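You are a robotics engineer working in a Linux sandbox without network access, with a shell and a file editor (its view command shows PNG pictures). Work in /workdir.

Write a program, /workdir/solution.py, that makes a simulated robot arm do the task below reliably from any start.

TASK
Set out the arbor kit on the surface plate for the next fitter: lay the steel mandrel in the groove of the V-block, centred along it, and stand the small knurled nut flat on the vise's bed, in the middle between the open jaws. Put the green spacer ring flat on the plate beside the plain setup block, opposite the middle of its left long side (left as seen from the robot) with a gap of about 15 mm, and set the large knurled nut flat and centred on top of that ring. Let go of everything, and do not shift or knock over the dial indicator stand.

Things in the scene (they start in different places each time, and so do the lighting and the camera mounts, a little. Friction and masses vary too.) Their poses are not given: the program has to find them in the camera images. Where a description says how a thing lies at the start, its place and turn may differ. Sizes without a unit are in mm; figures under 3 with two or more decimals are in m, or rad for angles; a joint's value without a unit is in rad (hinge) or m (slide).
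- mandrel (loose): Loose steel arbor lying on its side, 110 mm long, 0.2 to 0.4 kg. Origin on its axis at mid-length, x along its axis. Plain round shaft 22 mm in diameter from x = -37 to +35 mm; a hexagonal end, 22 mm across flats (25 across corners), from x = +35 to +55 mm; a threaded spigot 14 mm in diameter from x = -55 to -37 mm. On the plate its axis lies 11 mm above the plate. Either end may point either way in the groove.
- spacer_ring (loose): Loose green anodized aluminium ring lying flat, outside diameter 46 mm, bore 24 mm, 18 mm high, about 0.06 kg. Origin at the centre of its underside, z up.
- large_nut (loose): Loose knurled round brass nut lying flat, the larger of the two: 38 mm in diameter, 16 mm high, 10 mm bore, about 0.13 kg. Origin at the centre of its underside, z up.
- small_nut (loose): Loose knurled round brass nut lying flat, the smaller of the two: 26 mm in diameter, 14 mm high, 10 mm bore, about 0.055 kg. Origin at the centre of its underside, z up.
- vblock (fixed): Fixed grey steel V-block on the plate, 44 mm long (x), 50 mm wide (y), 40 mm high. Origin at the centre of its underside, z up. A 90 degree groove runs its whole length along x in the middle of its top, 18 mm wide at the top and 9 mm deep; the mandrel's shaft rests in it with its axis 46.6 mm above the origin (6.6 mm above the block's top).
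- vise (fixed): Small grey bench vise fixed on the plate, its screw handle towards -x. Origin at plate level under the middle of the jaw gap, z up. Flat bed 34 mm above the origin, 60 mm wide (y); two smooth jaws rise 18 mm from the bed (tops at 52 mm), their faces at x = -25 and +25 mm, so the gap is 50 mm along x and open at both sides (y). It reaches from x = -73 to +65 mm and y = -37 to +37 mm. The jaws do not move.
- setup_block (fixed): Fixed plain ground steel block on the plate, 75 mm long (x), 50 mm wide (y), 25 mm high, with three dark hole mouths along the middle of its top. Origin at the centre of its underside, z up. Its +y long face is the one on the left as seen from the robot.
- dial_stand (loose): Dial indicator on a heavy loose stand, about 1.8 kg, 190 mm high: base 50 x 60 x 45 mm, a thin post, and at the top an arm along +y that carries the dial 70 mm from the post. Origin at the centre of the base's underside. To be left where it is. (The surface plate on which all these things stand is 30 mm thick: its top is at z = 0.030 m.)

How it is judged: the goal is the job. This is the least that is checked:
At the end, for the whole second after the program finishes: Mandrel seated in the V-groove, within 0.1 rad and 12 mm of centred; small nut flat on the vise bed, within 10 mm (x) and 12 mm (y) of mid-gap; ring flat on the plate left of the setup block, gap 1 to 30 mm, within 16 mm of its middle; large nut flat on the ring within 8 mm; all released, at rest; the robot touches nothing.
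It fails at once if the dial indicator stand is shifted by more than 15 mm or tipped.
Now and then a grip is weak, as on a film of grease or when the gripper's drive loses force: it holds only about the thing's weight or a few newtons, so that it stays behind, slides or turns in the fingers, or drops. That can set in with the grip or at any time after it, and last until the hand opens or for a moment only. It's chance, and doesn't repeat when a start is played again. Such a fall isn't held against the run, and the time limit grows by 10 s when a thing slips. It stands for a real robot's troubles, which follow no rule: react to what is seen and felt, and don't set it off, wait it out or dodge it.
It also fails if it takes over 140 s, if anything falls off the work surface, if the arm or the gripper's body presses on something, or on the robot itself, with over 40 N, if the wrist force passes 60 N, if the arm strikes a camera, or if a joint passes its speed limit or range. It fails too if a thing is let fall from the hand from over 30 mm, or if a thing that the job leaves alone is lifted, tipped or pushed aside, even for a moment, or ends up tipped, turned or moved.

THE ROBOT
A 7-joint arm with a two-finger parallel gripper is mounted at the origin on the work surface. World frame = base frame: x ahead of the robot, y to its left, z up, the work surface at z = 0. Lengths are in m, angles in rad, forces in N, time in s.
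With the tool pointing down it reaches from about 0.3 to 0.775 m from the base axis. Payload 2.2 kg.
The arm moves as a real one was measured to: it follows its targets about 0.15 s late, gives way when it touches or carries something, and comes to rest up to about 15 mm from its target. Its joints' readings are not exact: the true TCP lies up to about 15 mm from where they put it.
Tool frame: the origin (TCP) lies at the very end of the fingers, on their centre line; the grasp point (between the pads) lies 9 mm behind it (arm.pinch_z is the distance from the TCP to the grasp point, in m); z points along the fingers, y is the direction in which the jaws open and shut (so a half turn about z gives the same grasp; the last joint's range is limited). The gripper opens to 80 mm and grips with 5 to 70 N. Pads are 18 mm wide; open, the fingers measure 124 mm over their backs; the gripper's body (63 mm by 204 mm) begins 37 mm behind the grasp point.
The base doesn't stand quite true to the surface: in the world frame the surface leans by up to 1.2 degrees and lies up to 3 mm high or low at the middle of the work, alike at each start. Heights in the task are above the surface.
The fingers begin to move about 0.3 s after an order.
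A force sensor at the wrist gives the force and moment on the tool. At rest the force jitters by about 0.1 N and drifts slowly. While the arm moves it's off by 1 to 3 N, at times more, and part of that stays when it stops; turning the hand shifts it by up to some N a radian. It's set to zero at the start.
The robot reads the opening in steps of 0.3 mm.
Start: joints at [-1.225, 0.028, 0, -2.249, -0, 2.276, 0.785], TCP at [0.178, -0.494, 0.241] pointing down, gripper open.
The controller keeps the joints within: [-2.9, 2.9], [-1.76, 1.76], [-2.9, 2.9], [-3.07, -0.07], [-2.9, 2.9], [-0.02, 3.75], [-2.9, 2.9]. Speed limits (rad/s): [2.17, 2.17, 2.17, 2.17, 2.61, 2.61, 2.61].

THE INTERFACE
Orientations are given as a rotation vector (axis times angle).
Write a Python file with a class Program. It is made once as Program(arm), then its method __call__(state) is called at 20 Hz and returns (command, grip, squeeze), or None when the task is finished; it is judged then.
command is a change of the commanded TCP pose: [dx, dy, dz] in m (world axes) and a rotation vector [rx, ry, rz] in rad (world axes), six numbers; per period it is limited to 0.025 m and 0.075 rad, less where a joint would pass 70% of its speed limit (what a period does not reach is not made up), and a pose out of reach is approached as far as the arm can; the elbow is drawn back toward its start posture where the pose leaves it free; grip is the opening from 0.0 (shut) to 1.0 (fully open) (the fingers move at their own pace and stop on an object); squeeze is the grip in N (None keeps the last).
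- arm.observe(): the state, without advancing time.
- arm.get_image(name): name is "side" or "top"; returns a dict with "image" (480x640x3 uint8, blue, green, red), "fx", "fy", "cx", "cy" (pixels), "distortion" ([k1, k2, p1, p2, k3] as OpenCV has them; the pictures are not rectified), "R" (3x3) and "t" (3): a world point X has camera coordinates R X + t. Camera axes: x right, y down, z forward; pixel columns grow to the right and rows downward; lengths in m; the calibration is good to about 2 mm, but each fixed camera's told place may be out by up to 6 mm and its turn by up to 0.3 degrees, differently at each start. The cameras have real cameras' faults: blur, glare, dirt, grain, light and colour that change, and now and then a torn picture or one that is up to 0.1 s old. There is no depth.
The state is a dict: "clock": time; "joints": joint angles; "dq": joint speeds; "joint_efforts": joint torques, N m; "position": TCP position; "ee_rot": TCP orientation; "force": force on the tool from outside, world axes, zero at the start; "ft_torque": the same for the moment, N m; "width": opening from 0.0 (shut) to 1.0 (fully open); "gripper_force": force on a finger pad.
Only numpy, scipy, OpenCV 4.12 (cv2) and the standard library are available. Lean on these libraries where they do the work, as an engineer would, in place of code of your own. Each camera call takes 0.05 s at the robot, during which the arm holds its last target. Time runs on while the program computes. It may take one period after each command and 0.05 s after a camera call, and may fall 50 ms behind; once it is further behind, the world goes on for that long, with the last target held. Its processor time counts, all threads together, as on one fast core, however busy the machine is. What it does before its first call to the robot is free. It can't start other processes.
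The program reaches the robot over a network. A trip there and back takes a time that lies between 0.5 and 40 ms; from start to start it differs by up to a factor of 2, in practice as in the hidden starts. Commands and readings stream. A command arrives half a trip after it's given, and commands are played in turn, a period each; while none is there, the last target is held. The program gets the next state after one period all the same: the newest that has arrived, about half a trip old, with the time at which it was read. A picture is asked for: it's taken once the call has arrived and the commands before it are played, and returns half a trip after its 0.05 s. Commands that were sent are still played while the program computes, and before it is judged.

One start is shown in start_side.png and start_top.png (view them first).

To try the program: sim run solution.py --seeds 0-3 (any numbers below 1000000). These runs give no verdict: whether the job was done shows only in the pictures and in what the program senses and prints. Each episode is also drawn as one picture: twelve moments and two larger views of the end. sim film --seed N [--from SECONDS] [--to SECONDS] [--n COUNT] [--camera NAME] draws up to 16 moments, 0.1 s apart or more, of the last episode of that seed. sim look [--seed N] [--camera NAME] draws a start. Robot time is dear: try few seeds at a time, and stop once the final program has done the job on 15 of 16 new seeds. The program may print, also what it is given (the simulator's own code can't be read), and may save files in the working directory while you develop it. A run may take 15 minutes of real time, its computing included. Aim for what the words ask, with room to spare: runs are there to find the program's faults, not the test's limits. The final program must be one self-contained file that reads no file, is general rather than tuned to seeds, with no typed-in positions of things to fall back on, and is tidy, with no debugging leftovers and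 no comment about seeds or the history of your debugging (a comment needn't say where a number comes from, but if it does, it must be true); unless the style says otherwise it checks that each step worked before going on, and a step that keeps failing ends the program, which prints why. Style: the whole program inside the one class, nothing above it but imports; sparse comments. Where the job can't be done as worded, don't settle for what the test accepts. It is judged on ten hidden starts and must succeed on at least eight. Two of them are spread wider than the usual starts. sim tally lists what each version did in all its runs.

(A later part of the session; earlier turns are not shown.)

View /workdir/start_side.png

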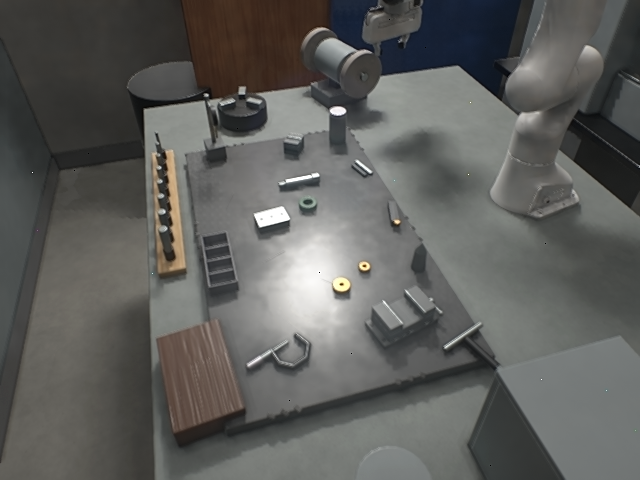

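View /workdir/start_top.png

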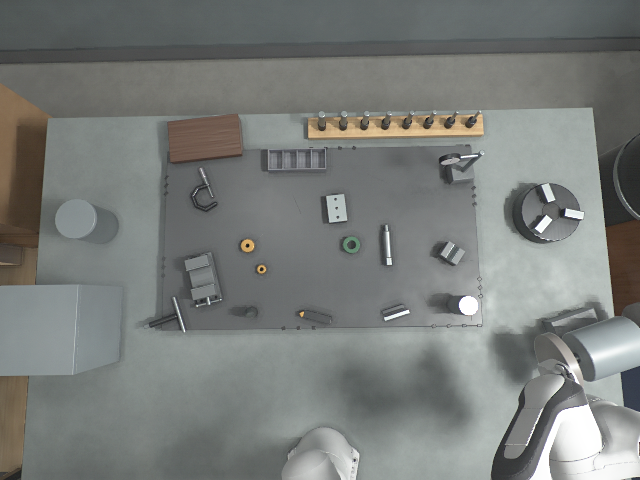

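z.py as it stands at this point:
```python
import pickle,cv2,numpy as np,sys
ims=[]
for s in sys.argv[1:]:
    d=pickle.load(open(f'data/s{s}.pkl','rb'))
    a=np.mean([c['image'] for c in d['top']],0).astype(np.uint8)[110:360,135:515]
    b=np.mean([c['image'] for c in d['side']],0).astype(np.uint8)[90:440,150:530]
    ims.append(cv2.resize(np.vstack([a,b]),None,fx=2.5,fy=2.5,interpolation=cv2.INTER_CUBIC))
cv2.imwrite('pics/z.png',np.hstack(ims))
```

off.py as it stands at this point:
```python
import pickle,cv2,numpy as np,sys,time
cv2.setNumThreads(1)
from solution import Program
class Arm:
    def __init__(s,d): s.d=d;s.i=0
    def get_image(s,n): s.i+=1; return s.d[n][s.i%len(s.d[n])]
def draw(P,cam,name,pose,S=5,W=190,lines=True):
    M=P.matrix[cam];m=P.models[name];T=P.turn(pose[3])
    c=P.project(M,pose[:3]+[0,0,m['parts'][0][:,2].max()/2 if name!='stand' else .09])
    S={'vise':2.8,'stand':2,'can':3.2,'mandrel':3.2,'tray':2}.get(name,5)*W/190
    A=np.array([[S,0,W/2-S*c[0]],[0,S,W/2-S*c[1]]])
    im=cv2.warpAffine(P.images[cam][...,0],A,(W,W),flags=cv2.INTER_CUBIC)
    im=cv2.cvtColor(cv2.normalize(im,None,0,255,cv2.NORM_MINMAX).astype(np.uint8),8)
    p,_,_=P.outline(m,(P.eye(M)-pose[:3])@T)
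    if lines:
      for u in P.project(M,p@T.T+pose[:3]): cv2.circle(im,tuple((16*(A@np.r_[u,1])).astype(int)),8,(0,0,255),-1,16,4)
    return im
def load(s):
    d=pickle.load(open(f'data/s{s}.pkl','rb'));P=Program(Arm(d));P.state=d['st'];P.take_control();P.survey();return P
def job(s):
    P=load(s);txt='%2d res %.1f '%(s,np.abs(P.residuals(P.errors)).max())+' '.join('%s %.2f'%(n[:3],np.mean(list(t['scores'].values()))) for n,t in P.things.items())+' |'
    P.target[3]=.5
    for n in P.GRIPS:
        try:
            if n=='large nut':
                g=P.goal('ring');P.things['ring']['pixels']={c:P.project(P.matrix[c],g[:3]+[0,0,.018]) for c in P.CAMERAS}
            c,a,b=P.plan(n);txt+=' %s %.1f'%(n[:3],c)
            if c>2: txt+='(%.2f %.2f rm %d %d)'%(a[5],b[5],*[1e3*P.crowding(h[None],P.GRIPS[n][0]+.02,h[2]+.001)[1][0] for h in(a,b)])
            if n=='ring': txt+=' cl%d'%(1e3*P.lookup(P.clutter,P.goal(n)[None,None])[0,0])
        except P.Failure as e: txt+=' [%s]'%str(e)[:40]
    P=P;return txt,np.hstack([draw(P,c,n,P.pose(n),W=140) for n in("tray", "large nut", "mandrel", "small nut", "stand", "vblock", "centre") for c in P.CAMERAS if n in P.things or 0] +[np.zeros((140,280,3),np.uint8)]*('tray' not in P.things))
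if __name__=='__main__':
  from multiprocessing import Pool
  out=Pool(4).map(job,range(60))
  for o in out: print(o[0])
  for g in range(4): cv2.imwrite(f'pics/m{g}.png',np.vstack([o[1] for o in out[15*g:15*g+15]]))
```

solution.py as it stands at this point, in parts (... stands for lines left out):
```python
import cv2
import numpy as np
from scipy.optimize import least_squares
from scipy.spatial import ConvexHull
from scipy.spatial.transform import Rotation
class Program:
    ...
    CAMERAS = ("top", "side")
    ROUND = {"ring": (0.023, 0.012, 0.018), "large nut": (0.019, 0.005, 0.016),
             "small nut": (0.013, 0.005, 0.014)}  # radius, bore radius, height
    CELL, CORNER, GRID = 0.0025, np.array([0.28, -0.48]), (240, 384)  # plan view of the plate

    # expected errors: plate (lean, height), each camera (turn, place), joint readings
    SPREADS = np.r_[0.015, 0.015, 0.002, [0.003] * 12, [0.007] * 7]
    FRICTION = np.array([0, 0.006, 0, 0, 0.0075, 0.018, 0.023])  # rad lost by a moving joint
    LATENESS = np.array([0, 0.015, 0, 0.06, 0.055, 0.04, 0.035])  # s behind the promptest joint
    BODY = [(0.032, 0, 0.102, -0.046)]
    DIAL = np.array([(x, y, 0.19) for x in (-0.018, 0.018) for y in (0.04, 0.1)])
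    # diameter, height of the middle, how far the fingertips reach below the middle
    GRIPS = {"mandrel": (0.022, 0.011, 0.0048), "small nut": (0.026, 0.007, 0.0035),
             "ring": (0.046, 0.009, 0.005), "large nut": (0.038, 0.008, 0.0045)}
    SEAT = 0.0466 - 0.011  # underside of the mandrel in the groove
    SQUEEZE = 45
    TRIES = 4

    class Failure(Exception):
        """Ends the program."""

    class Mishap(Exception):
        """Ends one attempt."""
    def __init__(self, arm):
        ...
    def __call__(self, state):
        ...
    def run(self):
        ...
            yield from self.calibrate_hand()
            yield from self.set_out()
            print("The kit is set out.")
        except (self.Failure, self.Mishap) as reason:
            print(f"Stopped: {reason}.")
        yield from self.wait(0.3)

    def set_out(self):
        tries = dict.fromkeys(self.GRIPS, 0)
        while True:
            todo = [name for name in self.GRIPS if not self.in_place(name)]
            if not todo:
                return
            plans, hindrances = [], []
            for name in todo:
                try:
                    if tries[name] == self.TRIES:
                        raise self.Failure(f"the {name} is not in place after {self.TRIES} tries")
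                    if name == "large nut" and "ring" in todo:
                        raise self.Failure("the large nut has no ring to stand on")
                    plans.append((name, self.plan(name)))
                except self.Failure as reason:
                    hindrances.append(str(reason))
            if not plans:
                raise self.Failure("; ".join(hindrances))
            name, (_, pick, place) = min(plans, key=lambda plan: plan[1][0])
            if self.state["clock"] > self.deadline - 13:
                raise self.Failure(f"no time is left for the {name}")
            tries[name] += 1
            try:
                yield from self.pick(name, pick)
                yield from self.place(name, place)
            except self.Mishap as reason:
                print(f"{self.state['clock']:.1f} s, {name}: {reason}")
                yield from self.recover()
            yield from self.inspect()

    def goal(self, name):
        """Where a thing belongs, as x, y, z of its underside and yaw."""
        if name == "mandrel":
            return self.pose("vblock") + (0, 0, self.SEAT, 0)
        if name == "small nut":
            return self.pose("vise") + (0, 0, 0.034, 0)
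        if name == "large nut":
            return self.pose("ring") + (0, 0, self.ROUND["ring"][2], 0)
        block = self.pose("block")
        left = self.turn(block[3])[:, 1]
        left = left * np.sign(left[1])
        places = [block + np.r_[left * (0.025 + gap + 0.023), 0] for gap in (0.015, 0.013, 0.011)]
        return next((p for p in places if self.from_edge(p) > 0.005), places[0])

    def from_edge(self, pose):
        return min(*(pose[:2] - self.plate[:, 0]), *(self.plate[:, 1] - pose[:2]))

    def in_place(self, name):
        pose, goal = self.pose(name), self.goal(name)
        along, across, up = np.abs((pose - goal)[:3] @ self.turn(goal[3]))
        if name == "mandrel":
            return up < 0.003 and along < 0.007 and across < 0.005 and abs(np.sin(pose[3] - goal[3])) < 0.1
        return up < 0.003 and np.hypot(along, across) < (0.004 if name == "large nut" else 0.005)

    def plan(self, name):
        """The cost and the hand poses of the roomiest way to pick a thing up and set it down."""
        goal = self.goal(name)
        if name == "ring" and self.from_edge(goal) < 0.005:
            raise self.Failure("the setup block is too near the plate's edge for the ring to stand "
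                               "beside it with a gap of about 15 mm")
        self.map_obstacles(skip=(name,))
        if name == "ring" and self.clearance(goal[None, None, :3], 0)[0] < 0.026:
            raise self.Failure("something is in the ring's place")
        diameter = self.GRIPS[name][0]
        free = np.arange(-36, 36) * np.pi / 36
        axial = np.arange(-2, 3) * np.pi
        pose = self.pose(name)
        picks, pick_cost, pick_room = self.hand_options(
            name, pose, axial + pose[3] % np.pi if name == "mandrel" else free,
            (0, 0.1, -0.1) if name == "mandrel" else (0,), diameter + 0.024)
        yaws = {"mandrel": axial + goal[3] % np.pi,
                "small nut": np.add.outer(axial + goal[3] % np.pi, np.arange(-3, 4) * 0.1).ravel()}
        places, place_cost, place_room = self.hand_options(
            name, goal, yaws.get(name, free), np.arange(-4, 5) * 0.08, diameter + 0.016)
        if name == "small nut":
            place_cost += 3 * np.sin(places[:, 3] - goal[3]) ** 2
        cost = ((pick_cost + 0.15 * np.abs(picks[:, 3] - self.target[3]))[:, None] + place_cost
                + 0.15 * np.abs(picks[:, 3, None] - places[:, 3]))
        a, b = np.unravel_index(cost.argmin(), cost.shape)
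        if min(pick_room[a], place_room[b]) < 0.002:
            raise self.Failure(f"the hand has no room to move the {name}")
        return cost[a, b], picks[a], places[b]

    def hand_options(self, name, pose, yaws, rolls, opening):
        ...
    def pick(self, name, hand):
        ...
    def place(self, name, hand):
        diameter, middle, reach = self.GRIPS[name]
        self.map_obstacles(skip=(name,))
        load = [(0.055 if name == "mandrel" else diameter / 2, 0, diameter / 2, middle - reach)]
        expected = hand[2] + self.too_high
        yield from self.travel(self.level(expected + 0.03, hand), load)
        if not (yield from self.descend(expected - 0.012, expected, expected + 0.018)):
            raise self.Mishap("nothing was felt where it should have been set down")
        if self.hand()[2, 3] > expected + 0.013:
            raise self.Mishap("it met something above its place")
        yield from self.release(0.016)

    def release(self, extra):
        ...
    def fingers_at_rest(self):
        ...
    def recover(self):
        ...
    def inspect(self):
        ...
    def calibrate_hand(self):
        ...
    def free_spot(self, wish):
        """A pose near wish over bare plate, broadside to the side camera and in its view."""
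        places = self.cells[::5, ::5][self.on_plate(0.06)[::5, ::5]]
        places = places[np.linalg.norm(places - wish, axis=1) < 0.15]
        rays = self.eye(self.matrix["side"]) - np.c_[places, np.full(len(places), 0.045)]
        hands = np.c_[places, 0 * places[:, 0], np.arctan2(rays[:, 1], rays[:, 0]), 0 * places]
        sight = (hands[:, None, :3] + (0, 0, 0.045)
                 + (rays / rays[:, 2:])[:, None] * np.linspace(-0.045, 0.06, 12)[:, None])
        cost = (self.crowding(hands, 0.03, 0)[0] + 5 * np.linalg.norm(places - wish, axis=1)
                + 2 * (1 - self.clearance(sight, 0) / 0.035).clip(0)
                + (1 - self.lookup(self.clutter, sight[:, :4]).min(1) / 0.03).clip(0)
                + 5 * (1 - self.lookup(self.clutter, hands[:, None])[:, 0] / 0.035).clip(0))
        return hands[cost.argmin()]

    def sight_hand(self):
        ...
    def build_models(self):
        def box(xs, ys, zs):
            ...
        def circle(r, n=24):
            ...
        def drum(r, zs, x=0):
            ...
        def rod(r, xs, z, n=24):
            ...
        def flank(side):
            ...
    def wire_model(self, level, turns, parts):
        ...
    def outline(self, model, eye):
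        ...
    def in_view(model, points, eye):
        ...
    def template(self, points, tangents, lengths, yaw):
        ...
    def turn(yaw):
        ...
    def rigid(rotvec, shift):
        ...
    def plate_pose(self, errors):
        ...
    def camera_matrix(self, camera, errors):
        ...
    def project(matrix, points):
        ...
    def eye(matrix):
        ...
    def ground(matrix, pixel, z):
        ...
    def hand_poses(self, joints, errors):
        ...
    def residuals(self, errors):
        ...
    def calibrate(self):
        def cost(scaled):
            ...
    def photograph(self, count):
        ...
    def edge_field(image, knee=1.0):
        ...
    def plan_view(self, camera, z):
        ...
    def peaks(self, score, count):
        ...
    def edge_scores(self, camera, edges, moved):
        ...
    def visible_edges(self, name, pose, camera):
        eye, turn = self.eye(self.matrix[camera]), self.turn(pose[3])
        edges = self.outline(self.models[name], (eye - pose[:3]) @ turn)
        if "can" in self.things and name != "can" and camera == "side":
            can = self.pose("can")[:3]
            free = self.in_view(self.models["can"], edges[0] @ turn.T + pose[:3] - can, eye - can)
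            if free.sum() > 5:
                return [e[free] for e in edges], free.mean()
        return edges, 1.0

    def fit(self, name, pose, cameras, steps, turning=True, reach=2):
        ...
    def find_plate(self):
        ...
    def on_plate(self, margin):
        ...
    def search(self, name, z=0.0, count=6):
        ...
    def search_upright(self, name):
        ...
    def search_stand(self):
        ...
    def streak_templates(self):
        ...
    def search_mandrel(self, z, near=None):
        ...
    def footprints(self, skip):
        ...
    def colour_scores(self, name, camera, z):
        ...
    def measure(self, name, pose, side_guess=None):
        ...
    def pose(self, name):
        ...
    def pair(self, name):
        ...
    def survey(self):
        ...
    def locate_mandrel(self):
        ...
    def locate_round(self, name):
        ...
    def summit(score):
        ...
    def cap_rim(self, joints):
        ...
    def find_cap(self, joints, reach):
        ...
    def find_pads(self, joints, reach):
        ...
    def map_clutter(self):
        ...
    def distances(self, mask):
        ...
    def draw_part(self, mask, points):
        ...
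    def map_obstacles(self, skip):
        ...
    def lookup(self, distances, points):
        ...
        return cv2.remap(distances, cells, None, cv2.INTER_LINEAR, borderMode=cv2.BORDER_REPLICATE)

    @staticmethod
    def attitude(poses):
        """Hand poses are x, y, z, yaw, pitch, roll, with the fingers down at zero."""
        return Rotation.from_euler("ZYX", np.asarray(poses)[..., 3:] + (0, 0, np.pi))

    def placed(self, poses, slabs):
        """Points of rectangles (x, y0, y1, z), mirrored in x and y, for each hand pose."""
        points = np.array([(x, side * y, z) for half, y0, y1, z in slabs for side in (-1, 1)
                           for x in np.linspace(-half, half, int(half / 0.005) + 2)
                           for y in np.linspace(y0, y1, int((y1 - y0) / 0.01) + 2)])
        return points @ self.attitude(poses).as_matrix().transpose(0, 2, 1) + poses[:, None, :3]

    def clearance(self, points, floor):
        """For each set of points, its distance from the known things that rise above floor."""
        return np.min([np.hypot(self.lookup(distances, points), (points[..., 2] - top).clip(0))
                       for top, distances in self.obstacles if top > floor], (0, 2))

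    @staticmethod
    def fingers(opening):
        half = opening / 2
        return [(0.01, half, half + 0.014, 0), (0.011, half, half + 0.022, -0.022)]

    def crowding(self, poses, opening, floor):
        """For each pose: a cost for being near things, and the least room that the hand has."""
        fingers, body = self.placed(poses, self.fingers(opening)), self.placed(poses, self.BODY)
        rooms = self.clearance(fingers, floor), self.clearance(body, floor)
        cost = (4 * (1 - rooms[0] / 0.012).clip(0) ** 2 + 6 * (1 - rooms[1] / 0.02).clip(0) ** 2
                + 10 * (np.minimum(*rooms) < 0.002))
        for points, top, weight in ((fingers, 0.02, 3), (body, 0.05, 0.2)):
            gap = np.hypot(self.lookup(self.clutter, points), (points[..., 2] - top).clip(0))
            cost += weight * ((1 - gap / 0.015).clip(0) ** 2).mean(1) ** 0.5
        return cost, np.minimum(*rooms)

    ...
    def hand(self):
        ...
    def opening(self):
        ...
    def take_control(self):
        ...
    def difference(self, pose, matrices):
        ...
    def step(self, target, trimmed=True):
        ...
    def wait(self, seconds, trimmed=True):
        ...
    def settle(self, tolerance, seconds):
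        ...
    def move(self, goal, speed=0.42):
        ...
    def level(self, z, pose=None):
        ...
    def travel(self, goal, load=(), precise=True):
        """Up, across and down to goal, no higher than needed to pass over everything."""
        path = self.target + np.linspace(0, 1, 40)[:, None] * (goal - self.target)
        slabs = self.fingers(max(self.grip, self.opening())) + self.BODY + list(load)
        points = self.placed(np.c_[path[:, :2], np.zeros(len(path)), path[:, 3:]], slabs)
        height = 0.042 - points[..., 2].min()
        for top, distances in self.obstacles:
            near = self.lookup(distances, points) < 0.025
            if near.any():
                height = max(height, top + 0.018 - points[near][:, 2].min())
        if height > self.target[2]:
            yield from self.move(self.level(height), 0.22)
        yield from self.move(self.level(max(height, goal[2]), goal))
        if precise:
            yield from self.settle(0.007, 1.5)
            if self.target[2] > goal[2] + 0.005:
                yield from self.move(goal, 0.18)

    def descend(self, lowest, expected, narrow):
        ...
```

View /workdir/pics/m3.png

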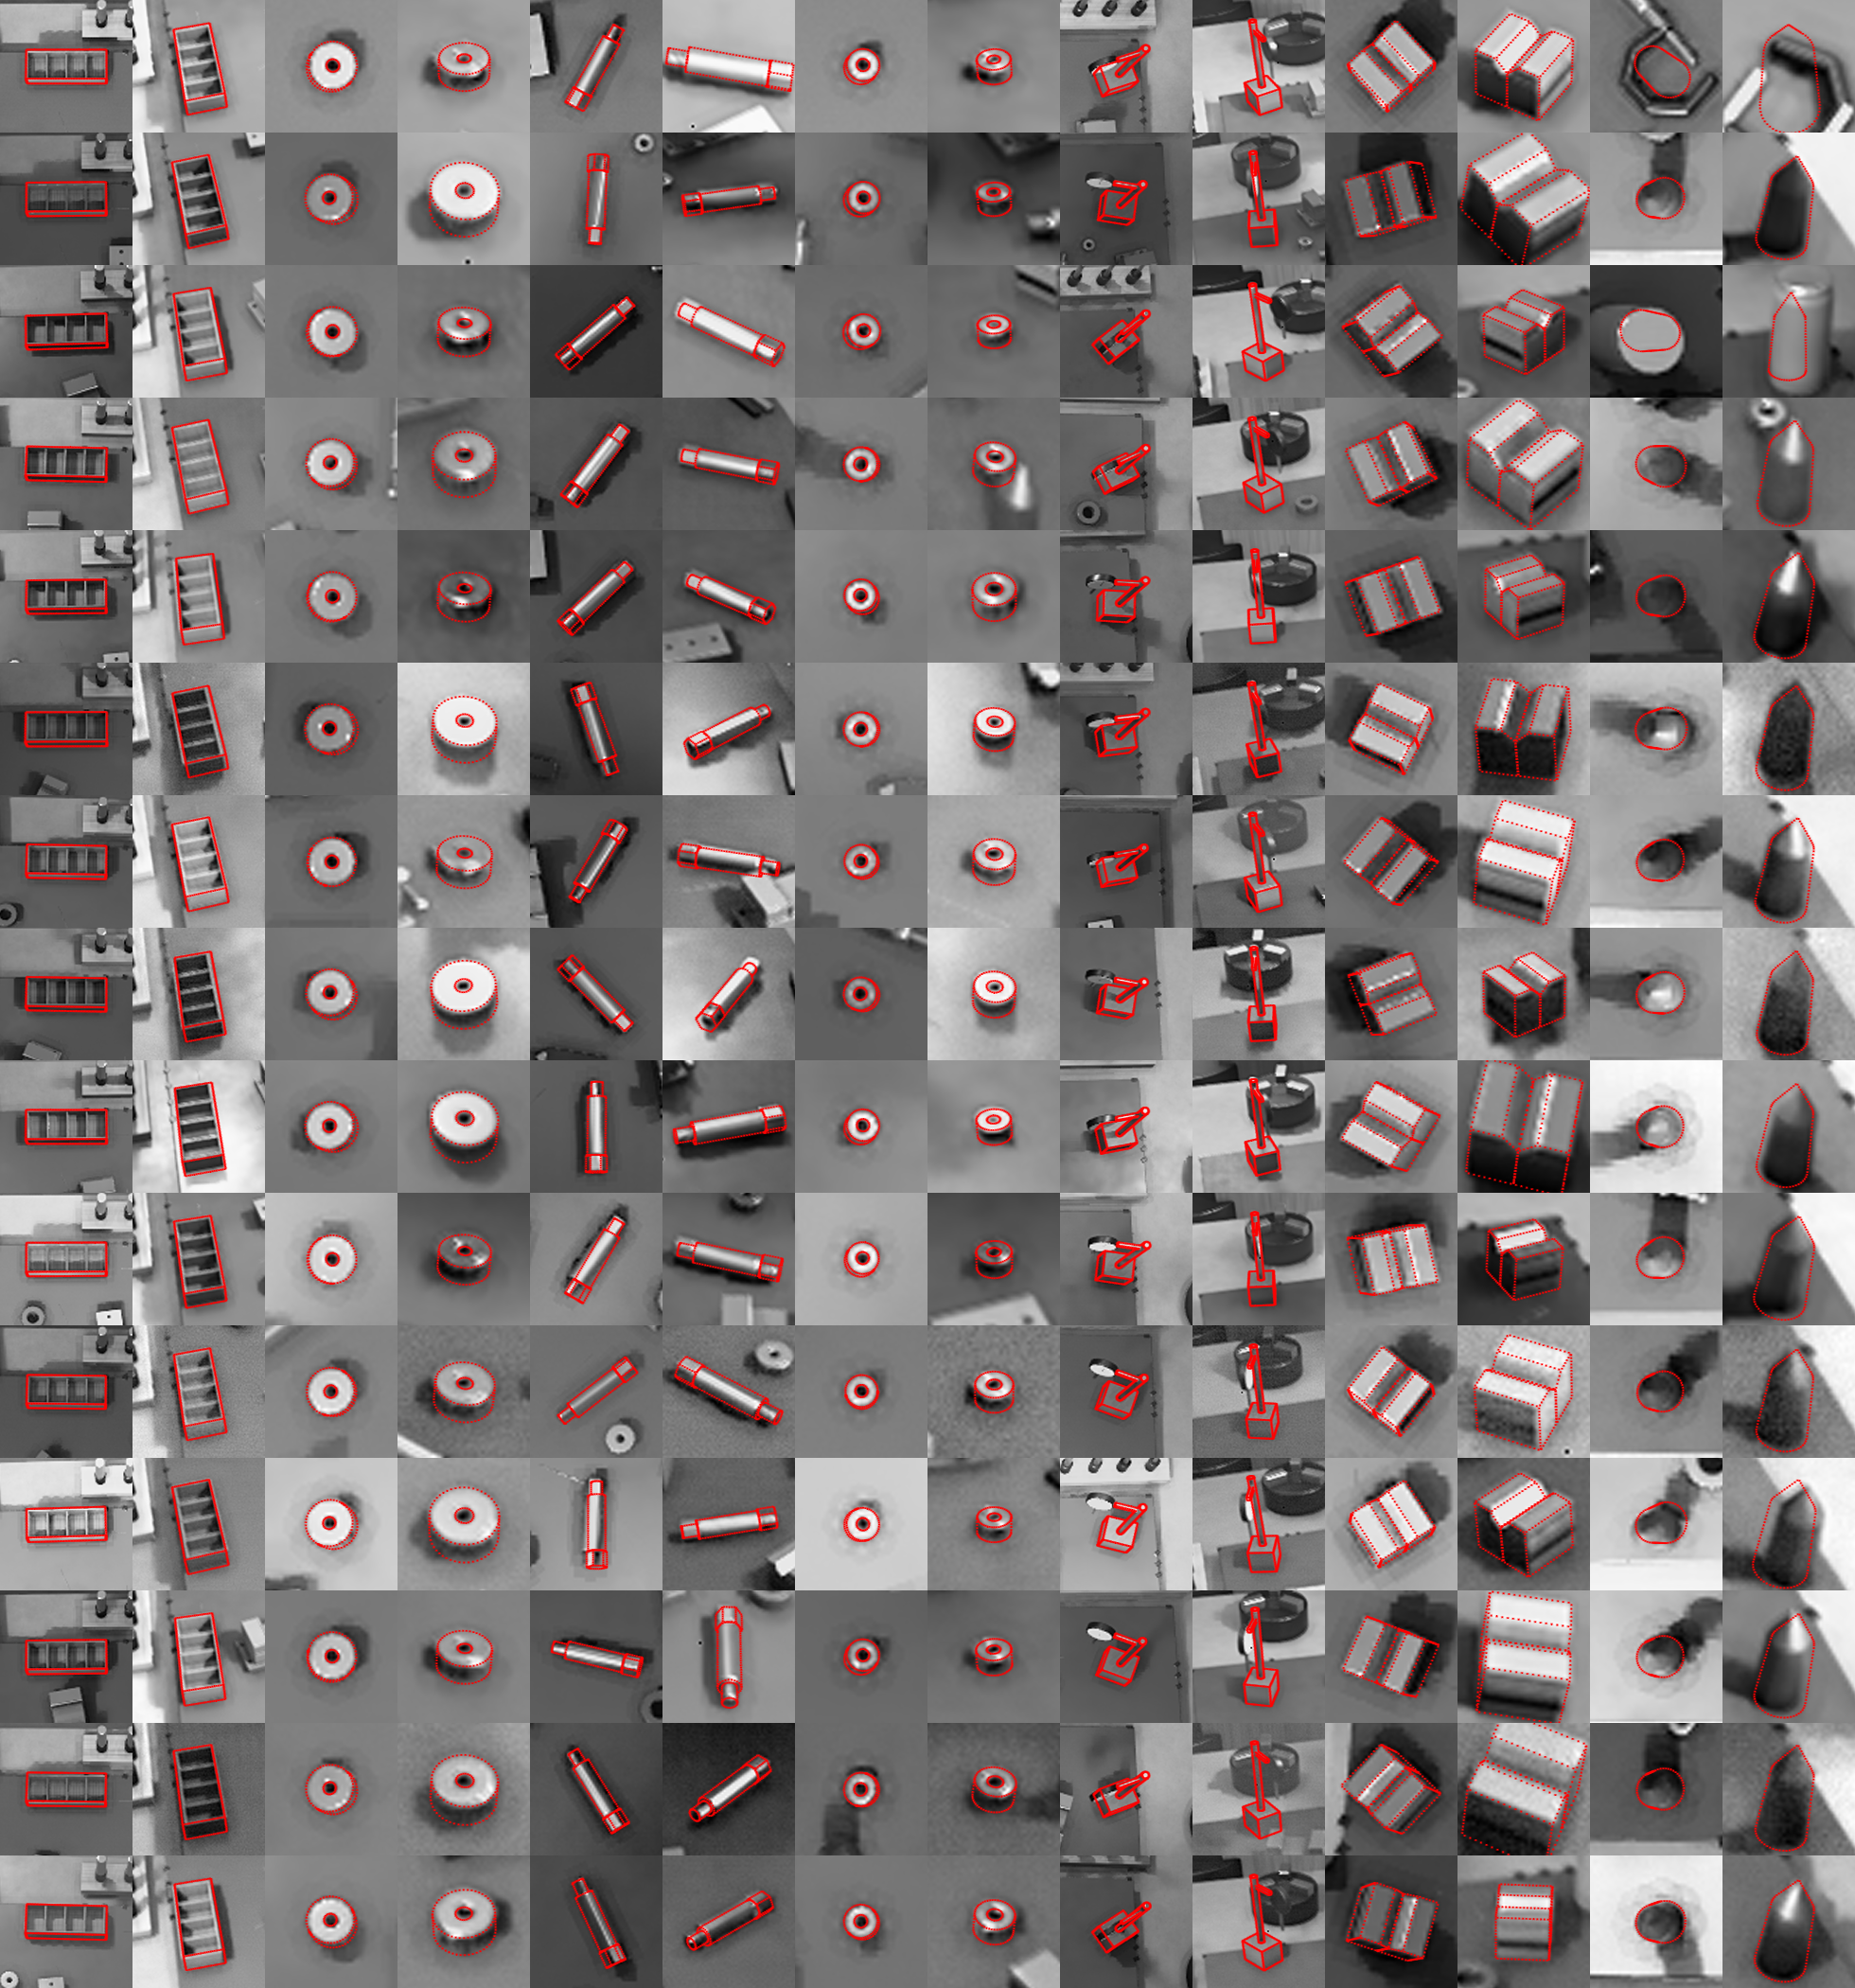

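```bash
cd /workdir; sed -i 's/if "can" in self.things and name != "can" and camera == "side":/if "can" in self.things and name != "can":/' solution.py; cat > hard.py <<'E'
from off import *
def job(s):
    P=load(s);d=P.arm.d;P.images['top']=np.mean([c['image'] for c in d['top']],0).astype(np.uint8)
    P.CELL=.0014;P.GRID=(400,680);im=P.plan_view('top',.01)
    def pt(p): return (16*(np.array(p)[...,1::-1]-P.CORNER[::-1])/P.CELL).astype(np.int32)
    for n in P.things:
        q=P.pose(n)
        for part in P.models[n]['parts']+([P.DIAL] if n=='stand' else []): cv2.polylines(im,[cv2.convexHull(pt(part@P.turn(q[3]).T+q[:3]))],True,(255,0,0),1,16,4)
    cv2.circle(im,tuple(pt(P.goal('ring'))),int(16*.023/P.CELL),(0,255,0),1,16,4)
    for q in(P.pose('mandrel'),P.goal('mandrel'),P.goal('small nut')):
        cv2.polylines(im,[pt(np.array([(-32,-102,0),(32,-102,0),(32,102,0),(-32,102,0)])/1e3@P.turn(q[3]).T+q[:3])],True,(0,0,255),1,16,4)
    im=im[::-1,::-1].copy();cv2.putText(im,str(s),(5,25),0,.9,(0,255,255),2);return im
from multiprocessing import Pool
o=Pool(4).map(job,[int(a) for a in sys.argv[1:]])
cv2.imwrite('pics/z.png',np.vstack([np.hstack(o[i:i+3]) for i in range(0,len(o),3)]))
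E
export OMP_NUM_THREADS=1 OPENBLAS_NUM_THREADS=1; python3 hard.py 8 19 37 41 27 58 48 40 21 32 35 38 6 17 46
```

View /workdir/pics/z.png

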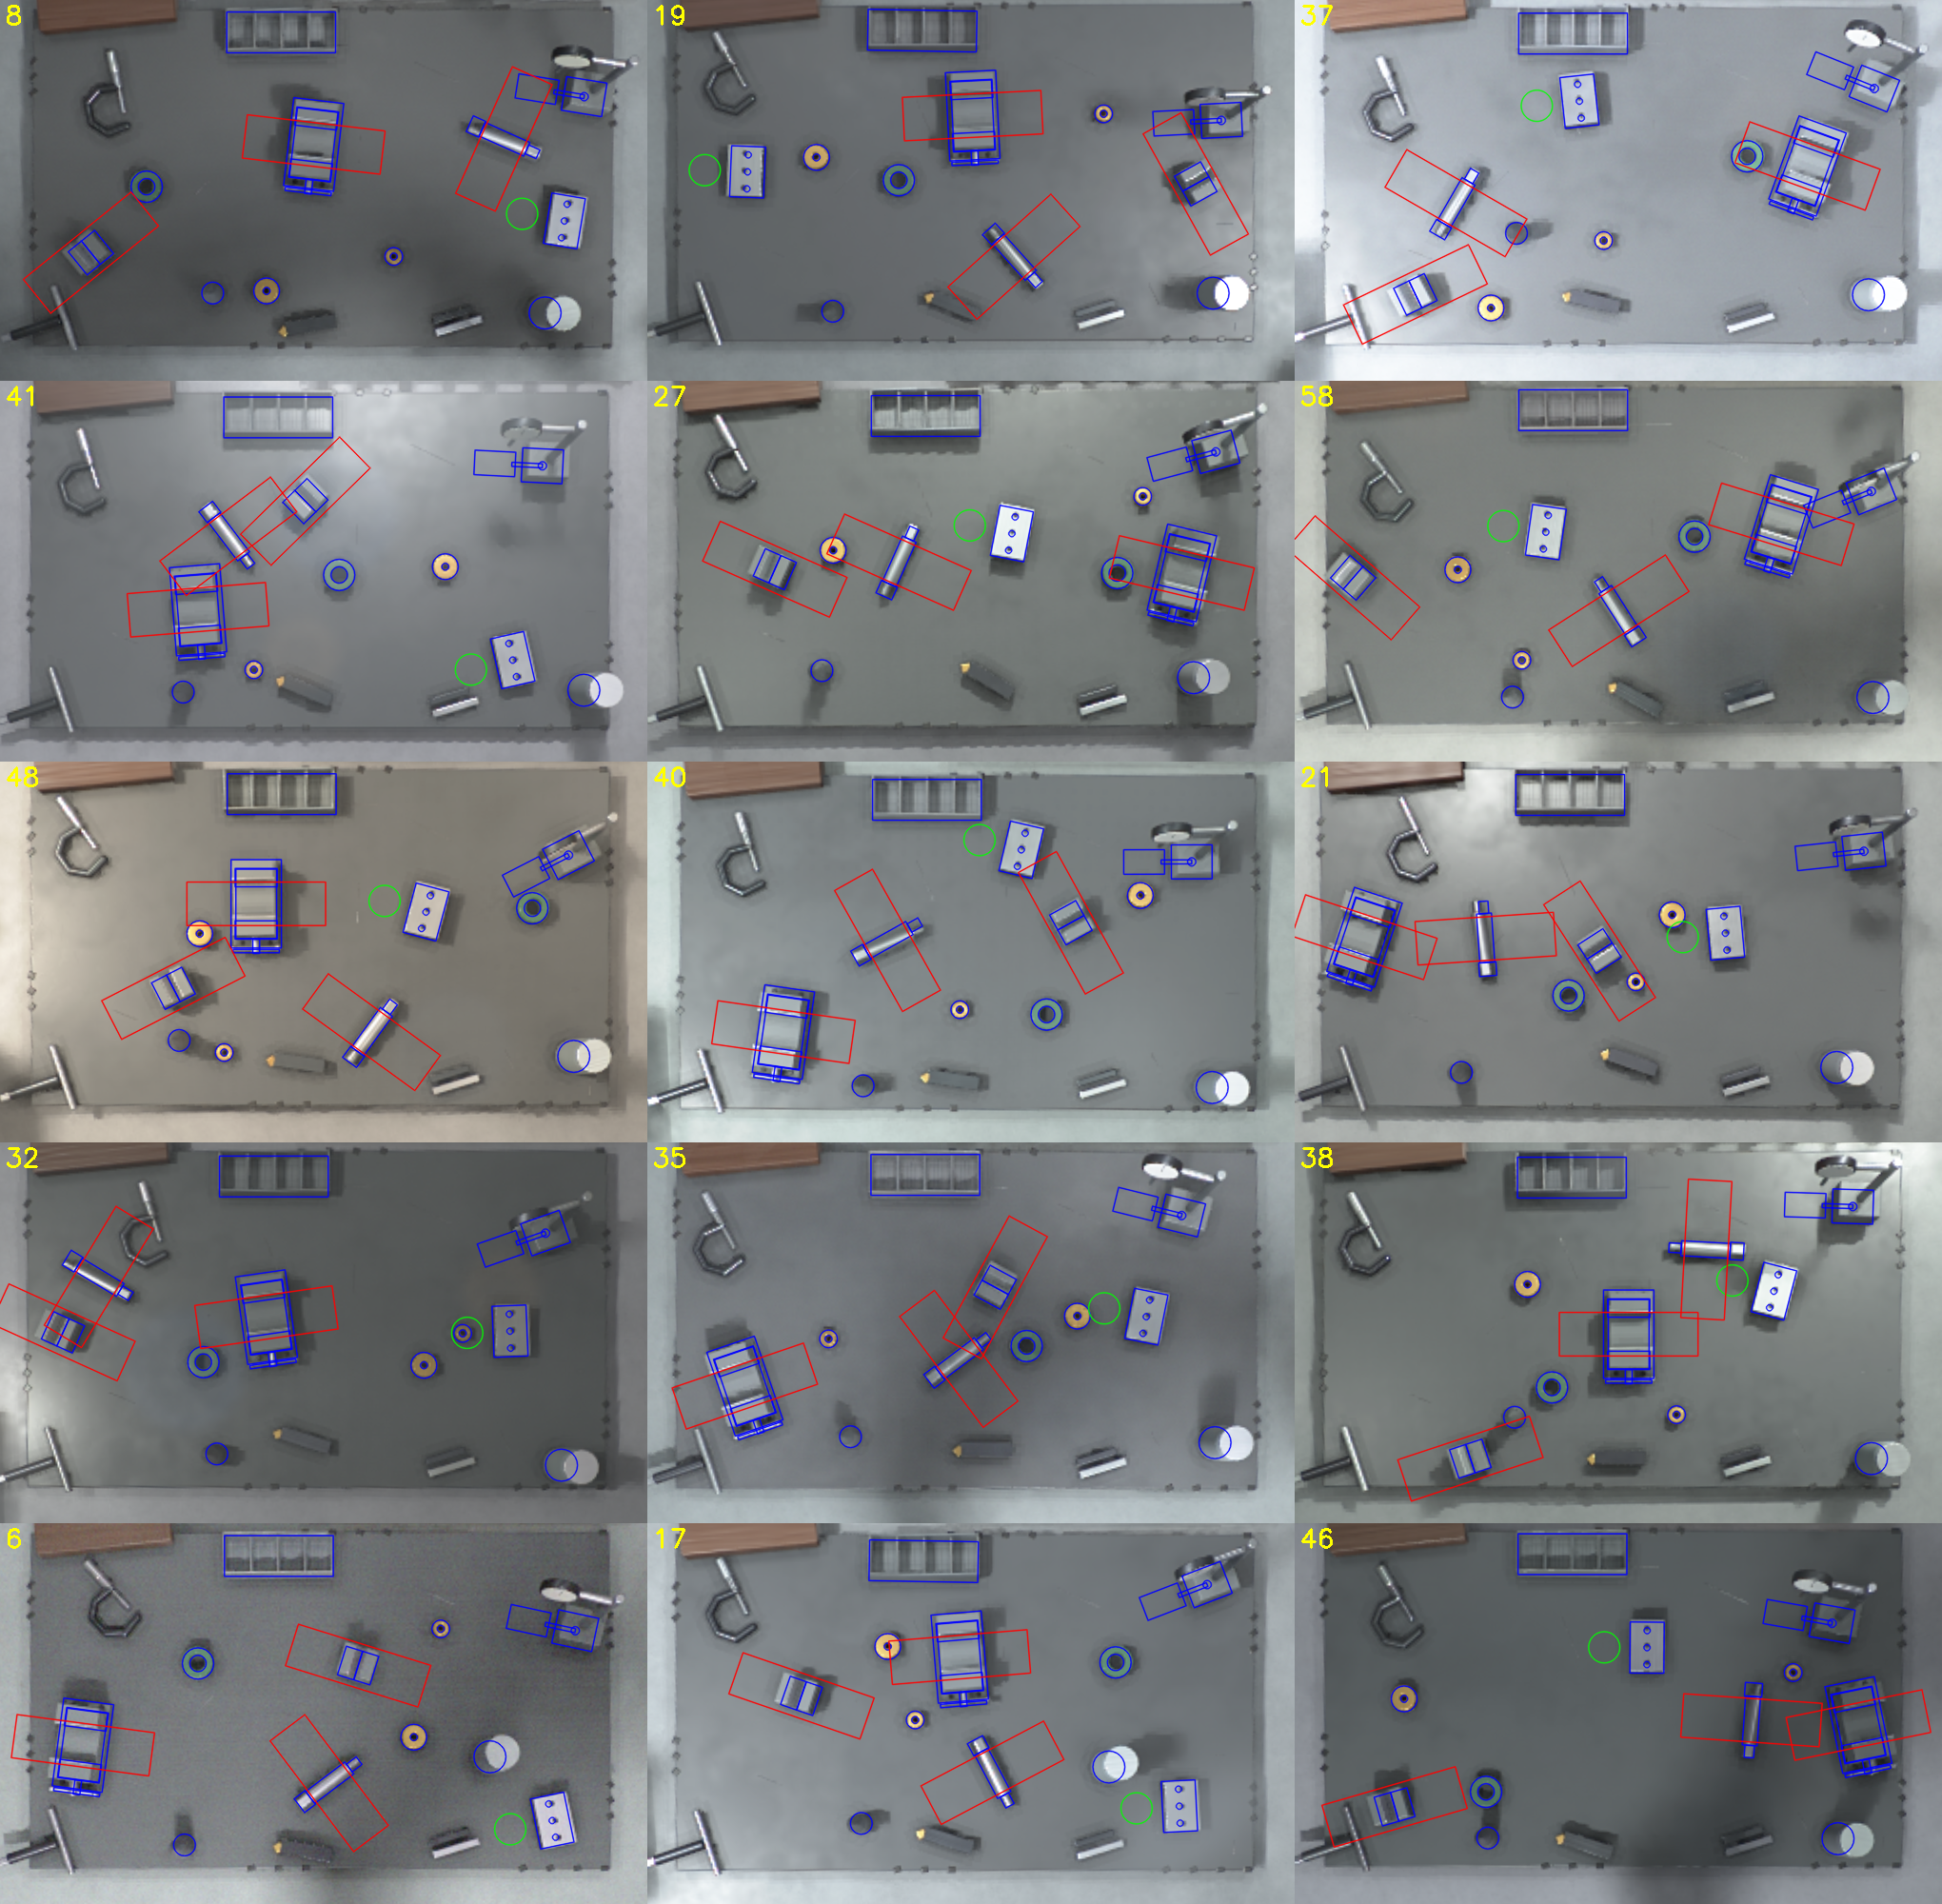

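```bash
cd /workdir; python3 - <<'E'
s=open('solution.py').read()
def rep(a,b,n=1):
    global s
    assert s.count(a)>=1,a
    s=s.replace(a,b)
def between(a,b,new):
    global s
    i=s.index(a);j=s.index(b,i);s=s[:i]+new+s[j:]
rep("    BODY = [(0.032, 0, 0.102, -0.046)]\n","""    # rectangles (half x, y0, y1, z) in the tool frame: the gripper's body, the wrist and its knob
    BODY = [(0.03, -0.102, 0.102, -0.046), (0.032, -0.102, 0.102, -0.105),
            (0.045, -0.035, 0.035, -0.112), (0.04, -0.045, 0.095, -0.135), (0.05, -0.05, 0.05, -0.19)]
""")
rep("(-0.018, 0.018)","(-0.014, 0.014)")
between("    def set_out(self)","    def goal(",'''    def set_out(self):
        tries = dict.fromkeys(self.GRIPS, 0)
        while todo := [name for name in self.GRIPS if not self.in_place(name)]:
            plans, hindrances = [], []
            for name in todo:
                try:
                    if tries[name] == self.TRIES:
                        raise self.Failure(f"the {name} is not in place after {self.TRIES} tries")
                    plans.append((*self.plan(name, self.next_place(name, todo)), name))
                except self.Failure as reason:
                    hindrances.append(str(reason))
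            if not plans:
                raise self.Failure("; ".join(hindrances))
            _, pick, place, name = min(plans, key=lambda plan: plan[0])
            if self.state["clock"] > self.deadline - 12:
                raise self.Failure(f"no time is left for the {name}")
            tries[name] += 1
            try:
                yield from self.pick(name, pick)
                yield from self.place(name, place)
            except self.Mishap as reason:
                print(f"{self.state['clock']:.1f} s, {name}: {reason}")
                yield from self.recover()
            yield from self.inspect()

    def next_place(self, name, todo):
        """Where to take a thing now: to its goal, or out of the ring's way."""
        spot = self.goal("ring")
        if name == "ring":
            if self.from_edge(spot) < 0.005:
                raise self.Failure("the setup block is too near the plate's edge for the ring to "
                                   "stand beside it with a gap of about 15 mm")
            self.map_obstacles(skip=("ring", "block"))
            if self.clearance(spot[None, None, :3], 0)[0] < 0.027:
                raise self.Failure("something is in the ring's place")
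        if name != "large nut" or "ring" not in todo:
            return self.goal(name)
        if self.pose(name)[2] == 0 and np.linalg.norm((self.pose(name) - spot)[:2]) > 0.06:
            raise self.Failure("the large nut has no ring to stand on")
        self.map_obstacles(skip=(name,))
        places = np.pad(self.cells[::5, ::5][self.on_plate(0.1)[::5, ::5]], ((0, 0), (0, 1)))
        away = np.linalg.norm(places - spot[:3], axis=1)
        room = np.min([self.clearance(places[:, None], 0), away - 0.04,
                       self.lookup(self.clutter, places[:, None])[:, 0] + 0.02], 0)
        return np.r_[places[(room.clip(0, 0.08) - 0.1 * away).argmax()], 0]

''')
between("    def plan(self","    def pick(",'''    def plan(self, name, goal):
        """The cost and the hand poses of the roomiest way to pick a thing up and set it down."""
        self.map_obstacles(skip=(name,))
        pose, diameter, mandrel = self.pose(name), self.GRIPS[name][0], name == "mandrel"
        free, half_turns = np.arange(-31, 46) * 0.1, np.arange(-2, 2) * np.pi
        pick_yaws = half_turns + pose[3] % np.pi if mandrel else free
        place_yaws = {"mandrel": half_turns + goal[3] % np.pi,
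                      "small nut": np.add.outer(half_turns + goal[3] % np.pi,
                                                np.arange(-3, 4) * 0.1).ravel()}.get(name, free)
        grasps = sorted((5 * abs(pitch) + 80 * max(abs(shift) - 0.005, 0), pitch, shift)
                        for pitch in np.arange(-4, 5) * 0.15
                        for shift in (np.arange(-25, 26, 10) / 1000 if mandrel else (0,)))
        best = (np.inf,)
        for penalty, pitch, shift in grasps:
            if penalty > best[0] - 0.5 and penalty > 0:
                break
            picks, pick_cost = self.hand_options(name, pose, pick_yaws, pitch, shift,
                                                 (0, 0.1, -0.1) if mandrel else (0,), diameter + 0.024)
            if mandrel:  # its centre of mass lies towards the hexagon
                pick_cost += 80 * np.abs(shift * np.cos(picks[:, 3] - pose[3]) - 0.005)
            if pick_cost.min() + penalty > best[0]:
                continue
            places, place_cost = self.hand_options(name, goal, place_yaws, pitch, shift,
                                                   np.arange(-3, 4) * 0.11, diameter + 0.016)
            if name == "small nut":
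                place_cost += 3 * np.sin(places[:, 3] - goal[3]) ** 2
            cost = ((pick_cost + 0.15 * np.abs(picks[:, 3] - self.target[3]))[:, None] + place_cost
                    + 0.15 * np.abs(picks[:, 3, None] - places[:, 3]) + penalty)
            a, b = np.unravel_index(cost.argmin(), cost.shape)
            if cost[a, b] < best[0]:
                best = cost[a, b], picks[a], places[b]
        if best[0] >= self.BLOCKED:
            raise self.Failure(f"the hand has no room to move the {name}")
        return best

    def hand_options(self, name, pose, yaws, pitch, shift, rolls, opening):
        """Hand poses that hold a thing at pose, and their costs."""
        diameter, middle, reach = self.GRIPS[name]
        yaws = yaws[np.abs(np.pi / 4 + np.arctan2(pose[1], pose[0]) - yaws) < 2.5]
        hands = np.array([(*pose[:2], pose[2] + middle, yaw, pitch, roll)
                          for yaw in yaws for roll in rolls])
        slant = 0.009 * np.sin(pitch)
        hands[:, :3] += Rotation.from_euler("ZX", hands[:, [3, 5]]).apply(
            (shift - slant, 0, abs(slant) - reach))
        # a rolled hand stands on a fingertip or on the thing's rim
        hands[:, 2] += (np.abs(hands[:, 5]) * (diameter / 2 + 0.01) - 0.002).clip(0)
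        wrist = np.linalg.norm((hands[:, :3] - self.attitude(hands).apply((0, 0, 0.22)))[:, :2], axis=1)
        strain = (0.37 - wrist).clip(0) + (wrist - 0.77).clip(0)
        return hands, (self.crowding(hands, opening, pose[2] + 0.005)
                       + 8 * np.abs(hands[:, 5]) + 100 * strain)

''')
rep("    SQUEEZE = 45\n","    BLOCKED = 100  # cost of a hand pose that would touch something\n    SQUEEZE = 45\n")
rep('''return Rotation.from_euler("ZYX", np.asarray(poses)[..., 3:] + (0, 0, np.pi))''','''return Rotation.from_euler("ZXY", poses[..., [3, 5, 4]] * (1, 1, -1) + (0, np.pi, 0))''')
between("    def placed(","    def clearance(",'''    def placed(self, poses, slabs):
        """Points all over rectangles (half x, y0, y1, z) of the tool frame, for each hand pose."""
        points = np.array([(x, y, z) for half, y0, y1, z in slabs
                           for x in np.linspace(-half, half, int(half / 0.008) + 2)
                           for y in np.linspace(y0, y1, int((y1 - y0) / 0.012) + 2)])
        return points @ self.attitude(poses).as_matrix().transpose(0, 2, 1) + poses[:, None, :3]

''')
between("        half = opening / 2\n","        for points, top, weight",'''        return [(half, side * opening / 2 - thick * (side < 0), side * opening / 2 + thick * (side > 0), z)
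                for half, thick, z in ((0.009, 0.015, 0), (0.011, 0.023, -0.022)) for side in (-1, 1)]

    def crowding(self, poses, opening, floor):
        """For each hand pose, a cost for being near things."""
        fingers, body = self.placed(poses, self.fingers(opening)), self.placed(poses, self.BODY)
        rooms = self.clearance(fingers, floor), self.clearance(body, floor)
        cost = (6 * (1 - rooms[0] / 0.012).clip(0) ** 2 + 10 * (1 - rooms[1] / 0.018).clip(0) ** 2
                + self.BLOCKED * (np.minimum(*rooms) < 0.002))
''')
rep("(body, 0.05, 0.2)","(body, 0.025, 6)")
rep("        return cost, np.minimum(*rooms)","        return cost")
rep("self.crowding(hands, 0.03, 0)[0]","self.crowding(hands, 0.03, 0)")
rep('''        load = [(0.055 if name == "mandrel" else diameter / 2, 0, diameter / 2, middle - reach)]''','''        load = [(0.08 if name == "mandrel" else diameter / 2, -diameter / 2, diameter / 2,
                 middle - reach + 0.009 * abs(hand[4]))]''')
between("        slabs = self.fingers(max(","        height = 0.042",'''        path[:, 2] = 0
        points = self.placed(path, self.fingers(max(self.grip, self.opening())) + self.BODY)
        if load:
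            points = np.hstack([points, self.placed(path * (1, 1, 1, 1, 0, 1), load)])
''')
open('solution.py','w').write(s)
s=open('off.py').read()
between("            c,a,b=P.plan(n)","        except P.F",'''            t=time.process_time();c,a,b=P.plan(n,P.goal(n) if n!='ring' else P.next_place(n,[]));txt+=' %s %.1f'%(n[:3],c);t=time.process_time()-t
            if c>1.5: txt+='(p%.2f r%.2f %.2f s%d rm %d %d t%.1f)'%(a[4],a[5],b[5],1e3*np.linalg.norm((a-P.pose(n))[:2]),*[1e3*P.clearance(P.placed(h[None],P.BODY),0)[0] for h in(a,b)],t)
''')
rep("""' '.join('%s %.2f'%(n[:3],np.mean(list(t['scores'].values()))) for n,t in P.things.items())""","""str(len(P.things))""")
open('off.py','w').write(s)
E
export OMP_NUM_THREADS=1 OPENBLAS_NUM_THREADS=1; python3 -c "
from solution import *
print(Program.attitude(np.array([0,0,0,0,.3,0.])).apply([0,0,1]),Program.attitude(np.array([0,0,0,0,.3,.2])).apply([0,0,1]),(Rotation.from_euler('x',.2)*Rotation.from_euler('y',.3)).apply([0,0,-1]))"; python3 off.py
```

```text
[-2.95520207e-01 -1.16994977e-16 -9.55336489e-01] [-0.29552021  0.18979606 -0.93629336] [-0.29552021  0.18979606 -0.93629336]
multiprocessing.pool.RemoteTraceback: 
"""
Traceback (most recent call last):
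  File "/workdir/off.py", line 28, in job
    if c>1.5: txt+='(p%.2f r%.2f %.2f s%d rm %d %d t%.1f)'%(a[4],a[5],b[5],1e3*np.linalg.norm((a-P.pose(n))[:2]),*[1e3*P.clearance(P.placed(h[None],P.BODY),0)[0] for h in(a,b)],t)
                                                                                               ~^~~~~~~~~~
ValueError: operands could not be broadcast together with shapes (6,) (4,) 
"""

The above exception was the direct cause of the following exception:

Traceback (most recent call last):
  File "/workdir/off.py", line 33, in <module>
    out=Pool(4).map(job,range(60))
ValueError: operands could not be broadcast together with shapes (6,) (4,)
```

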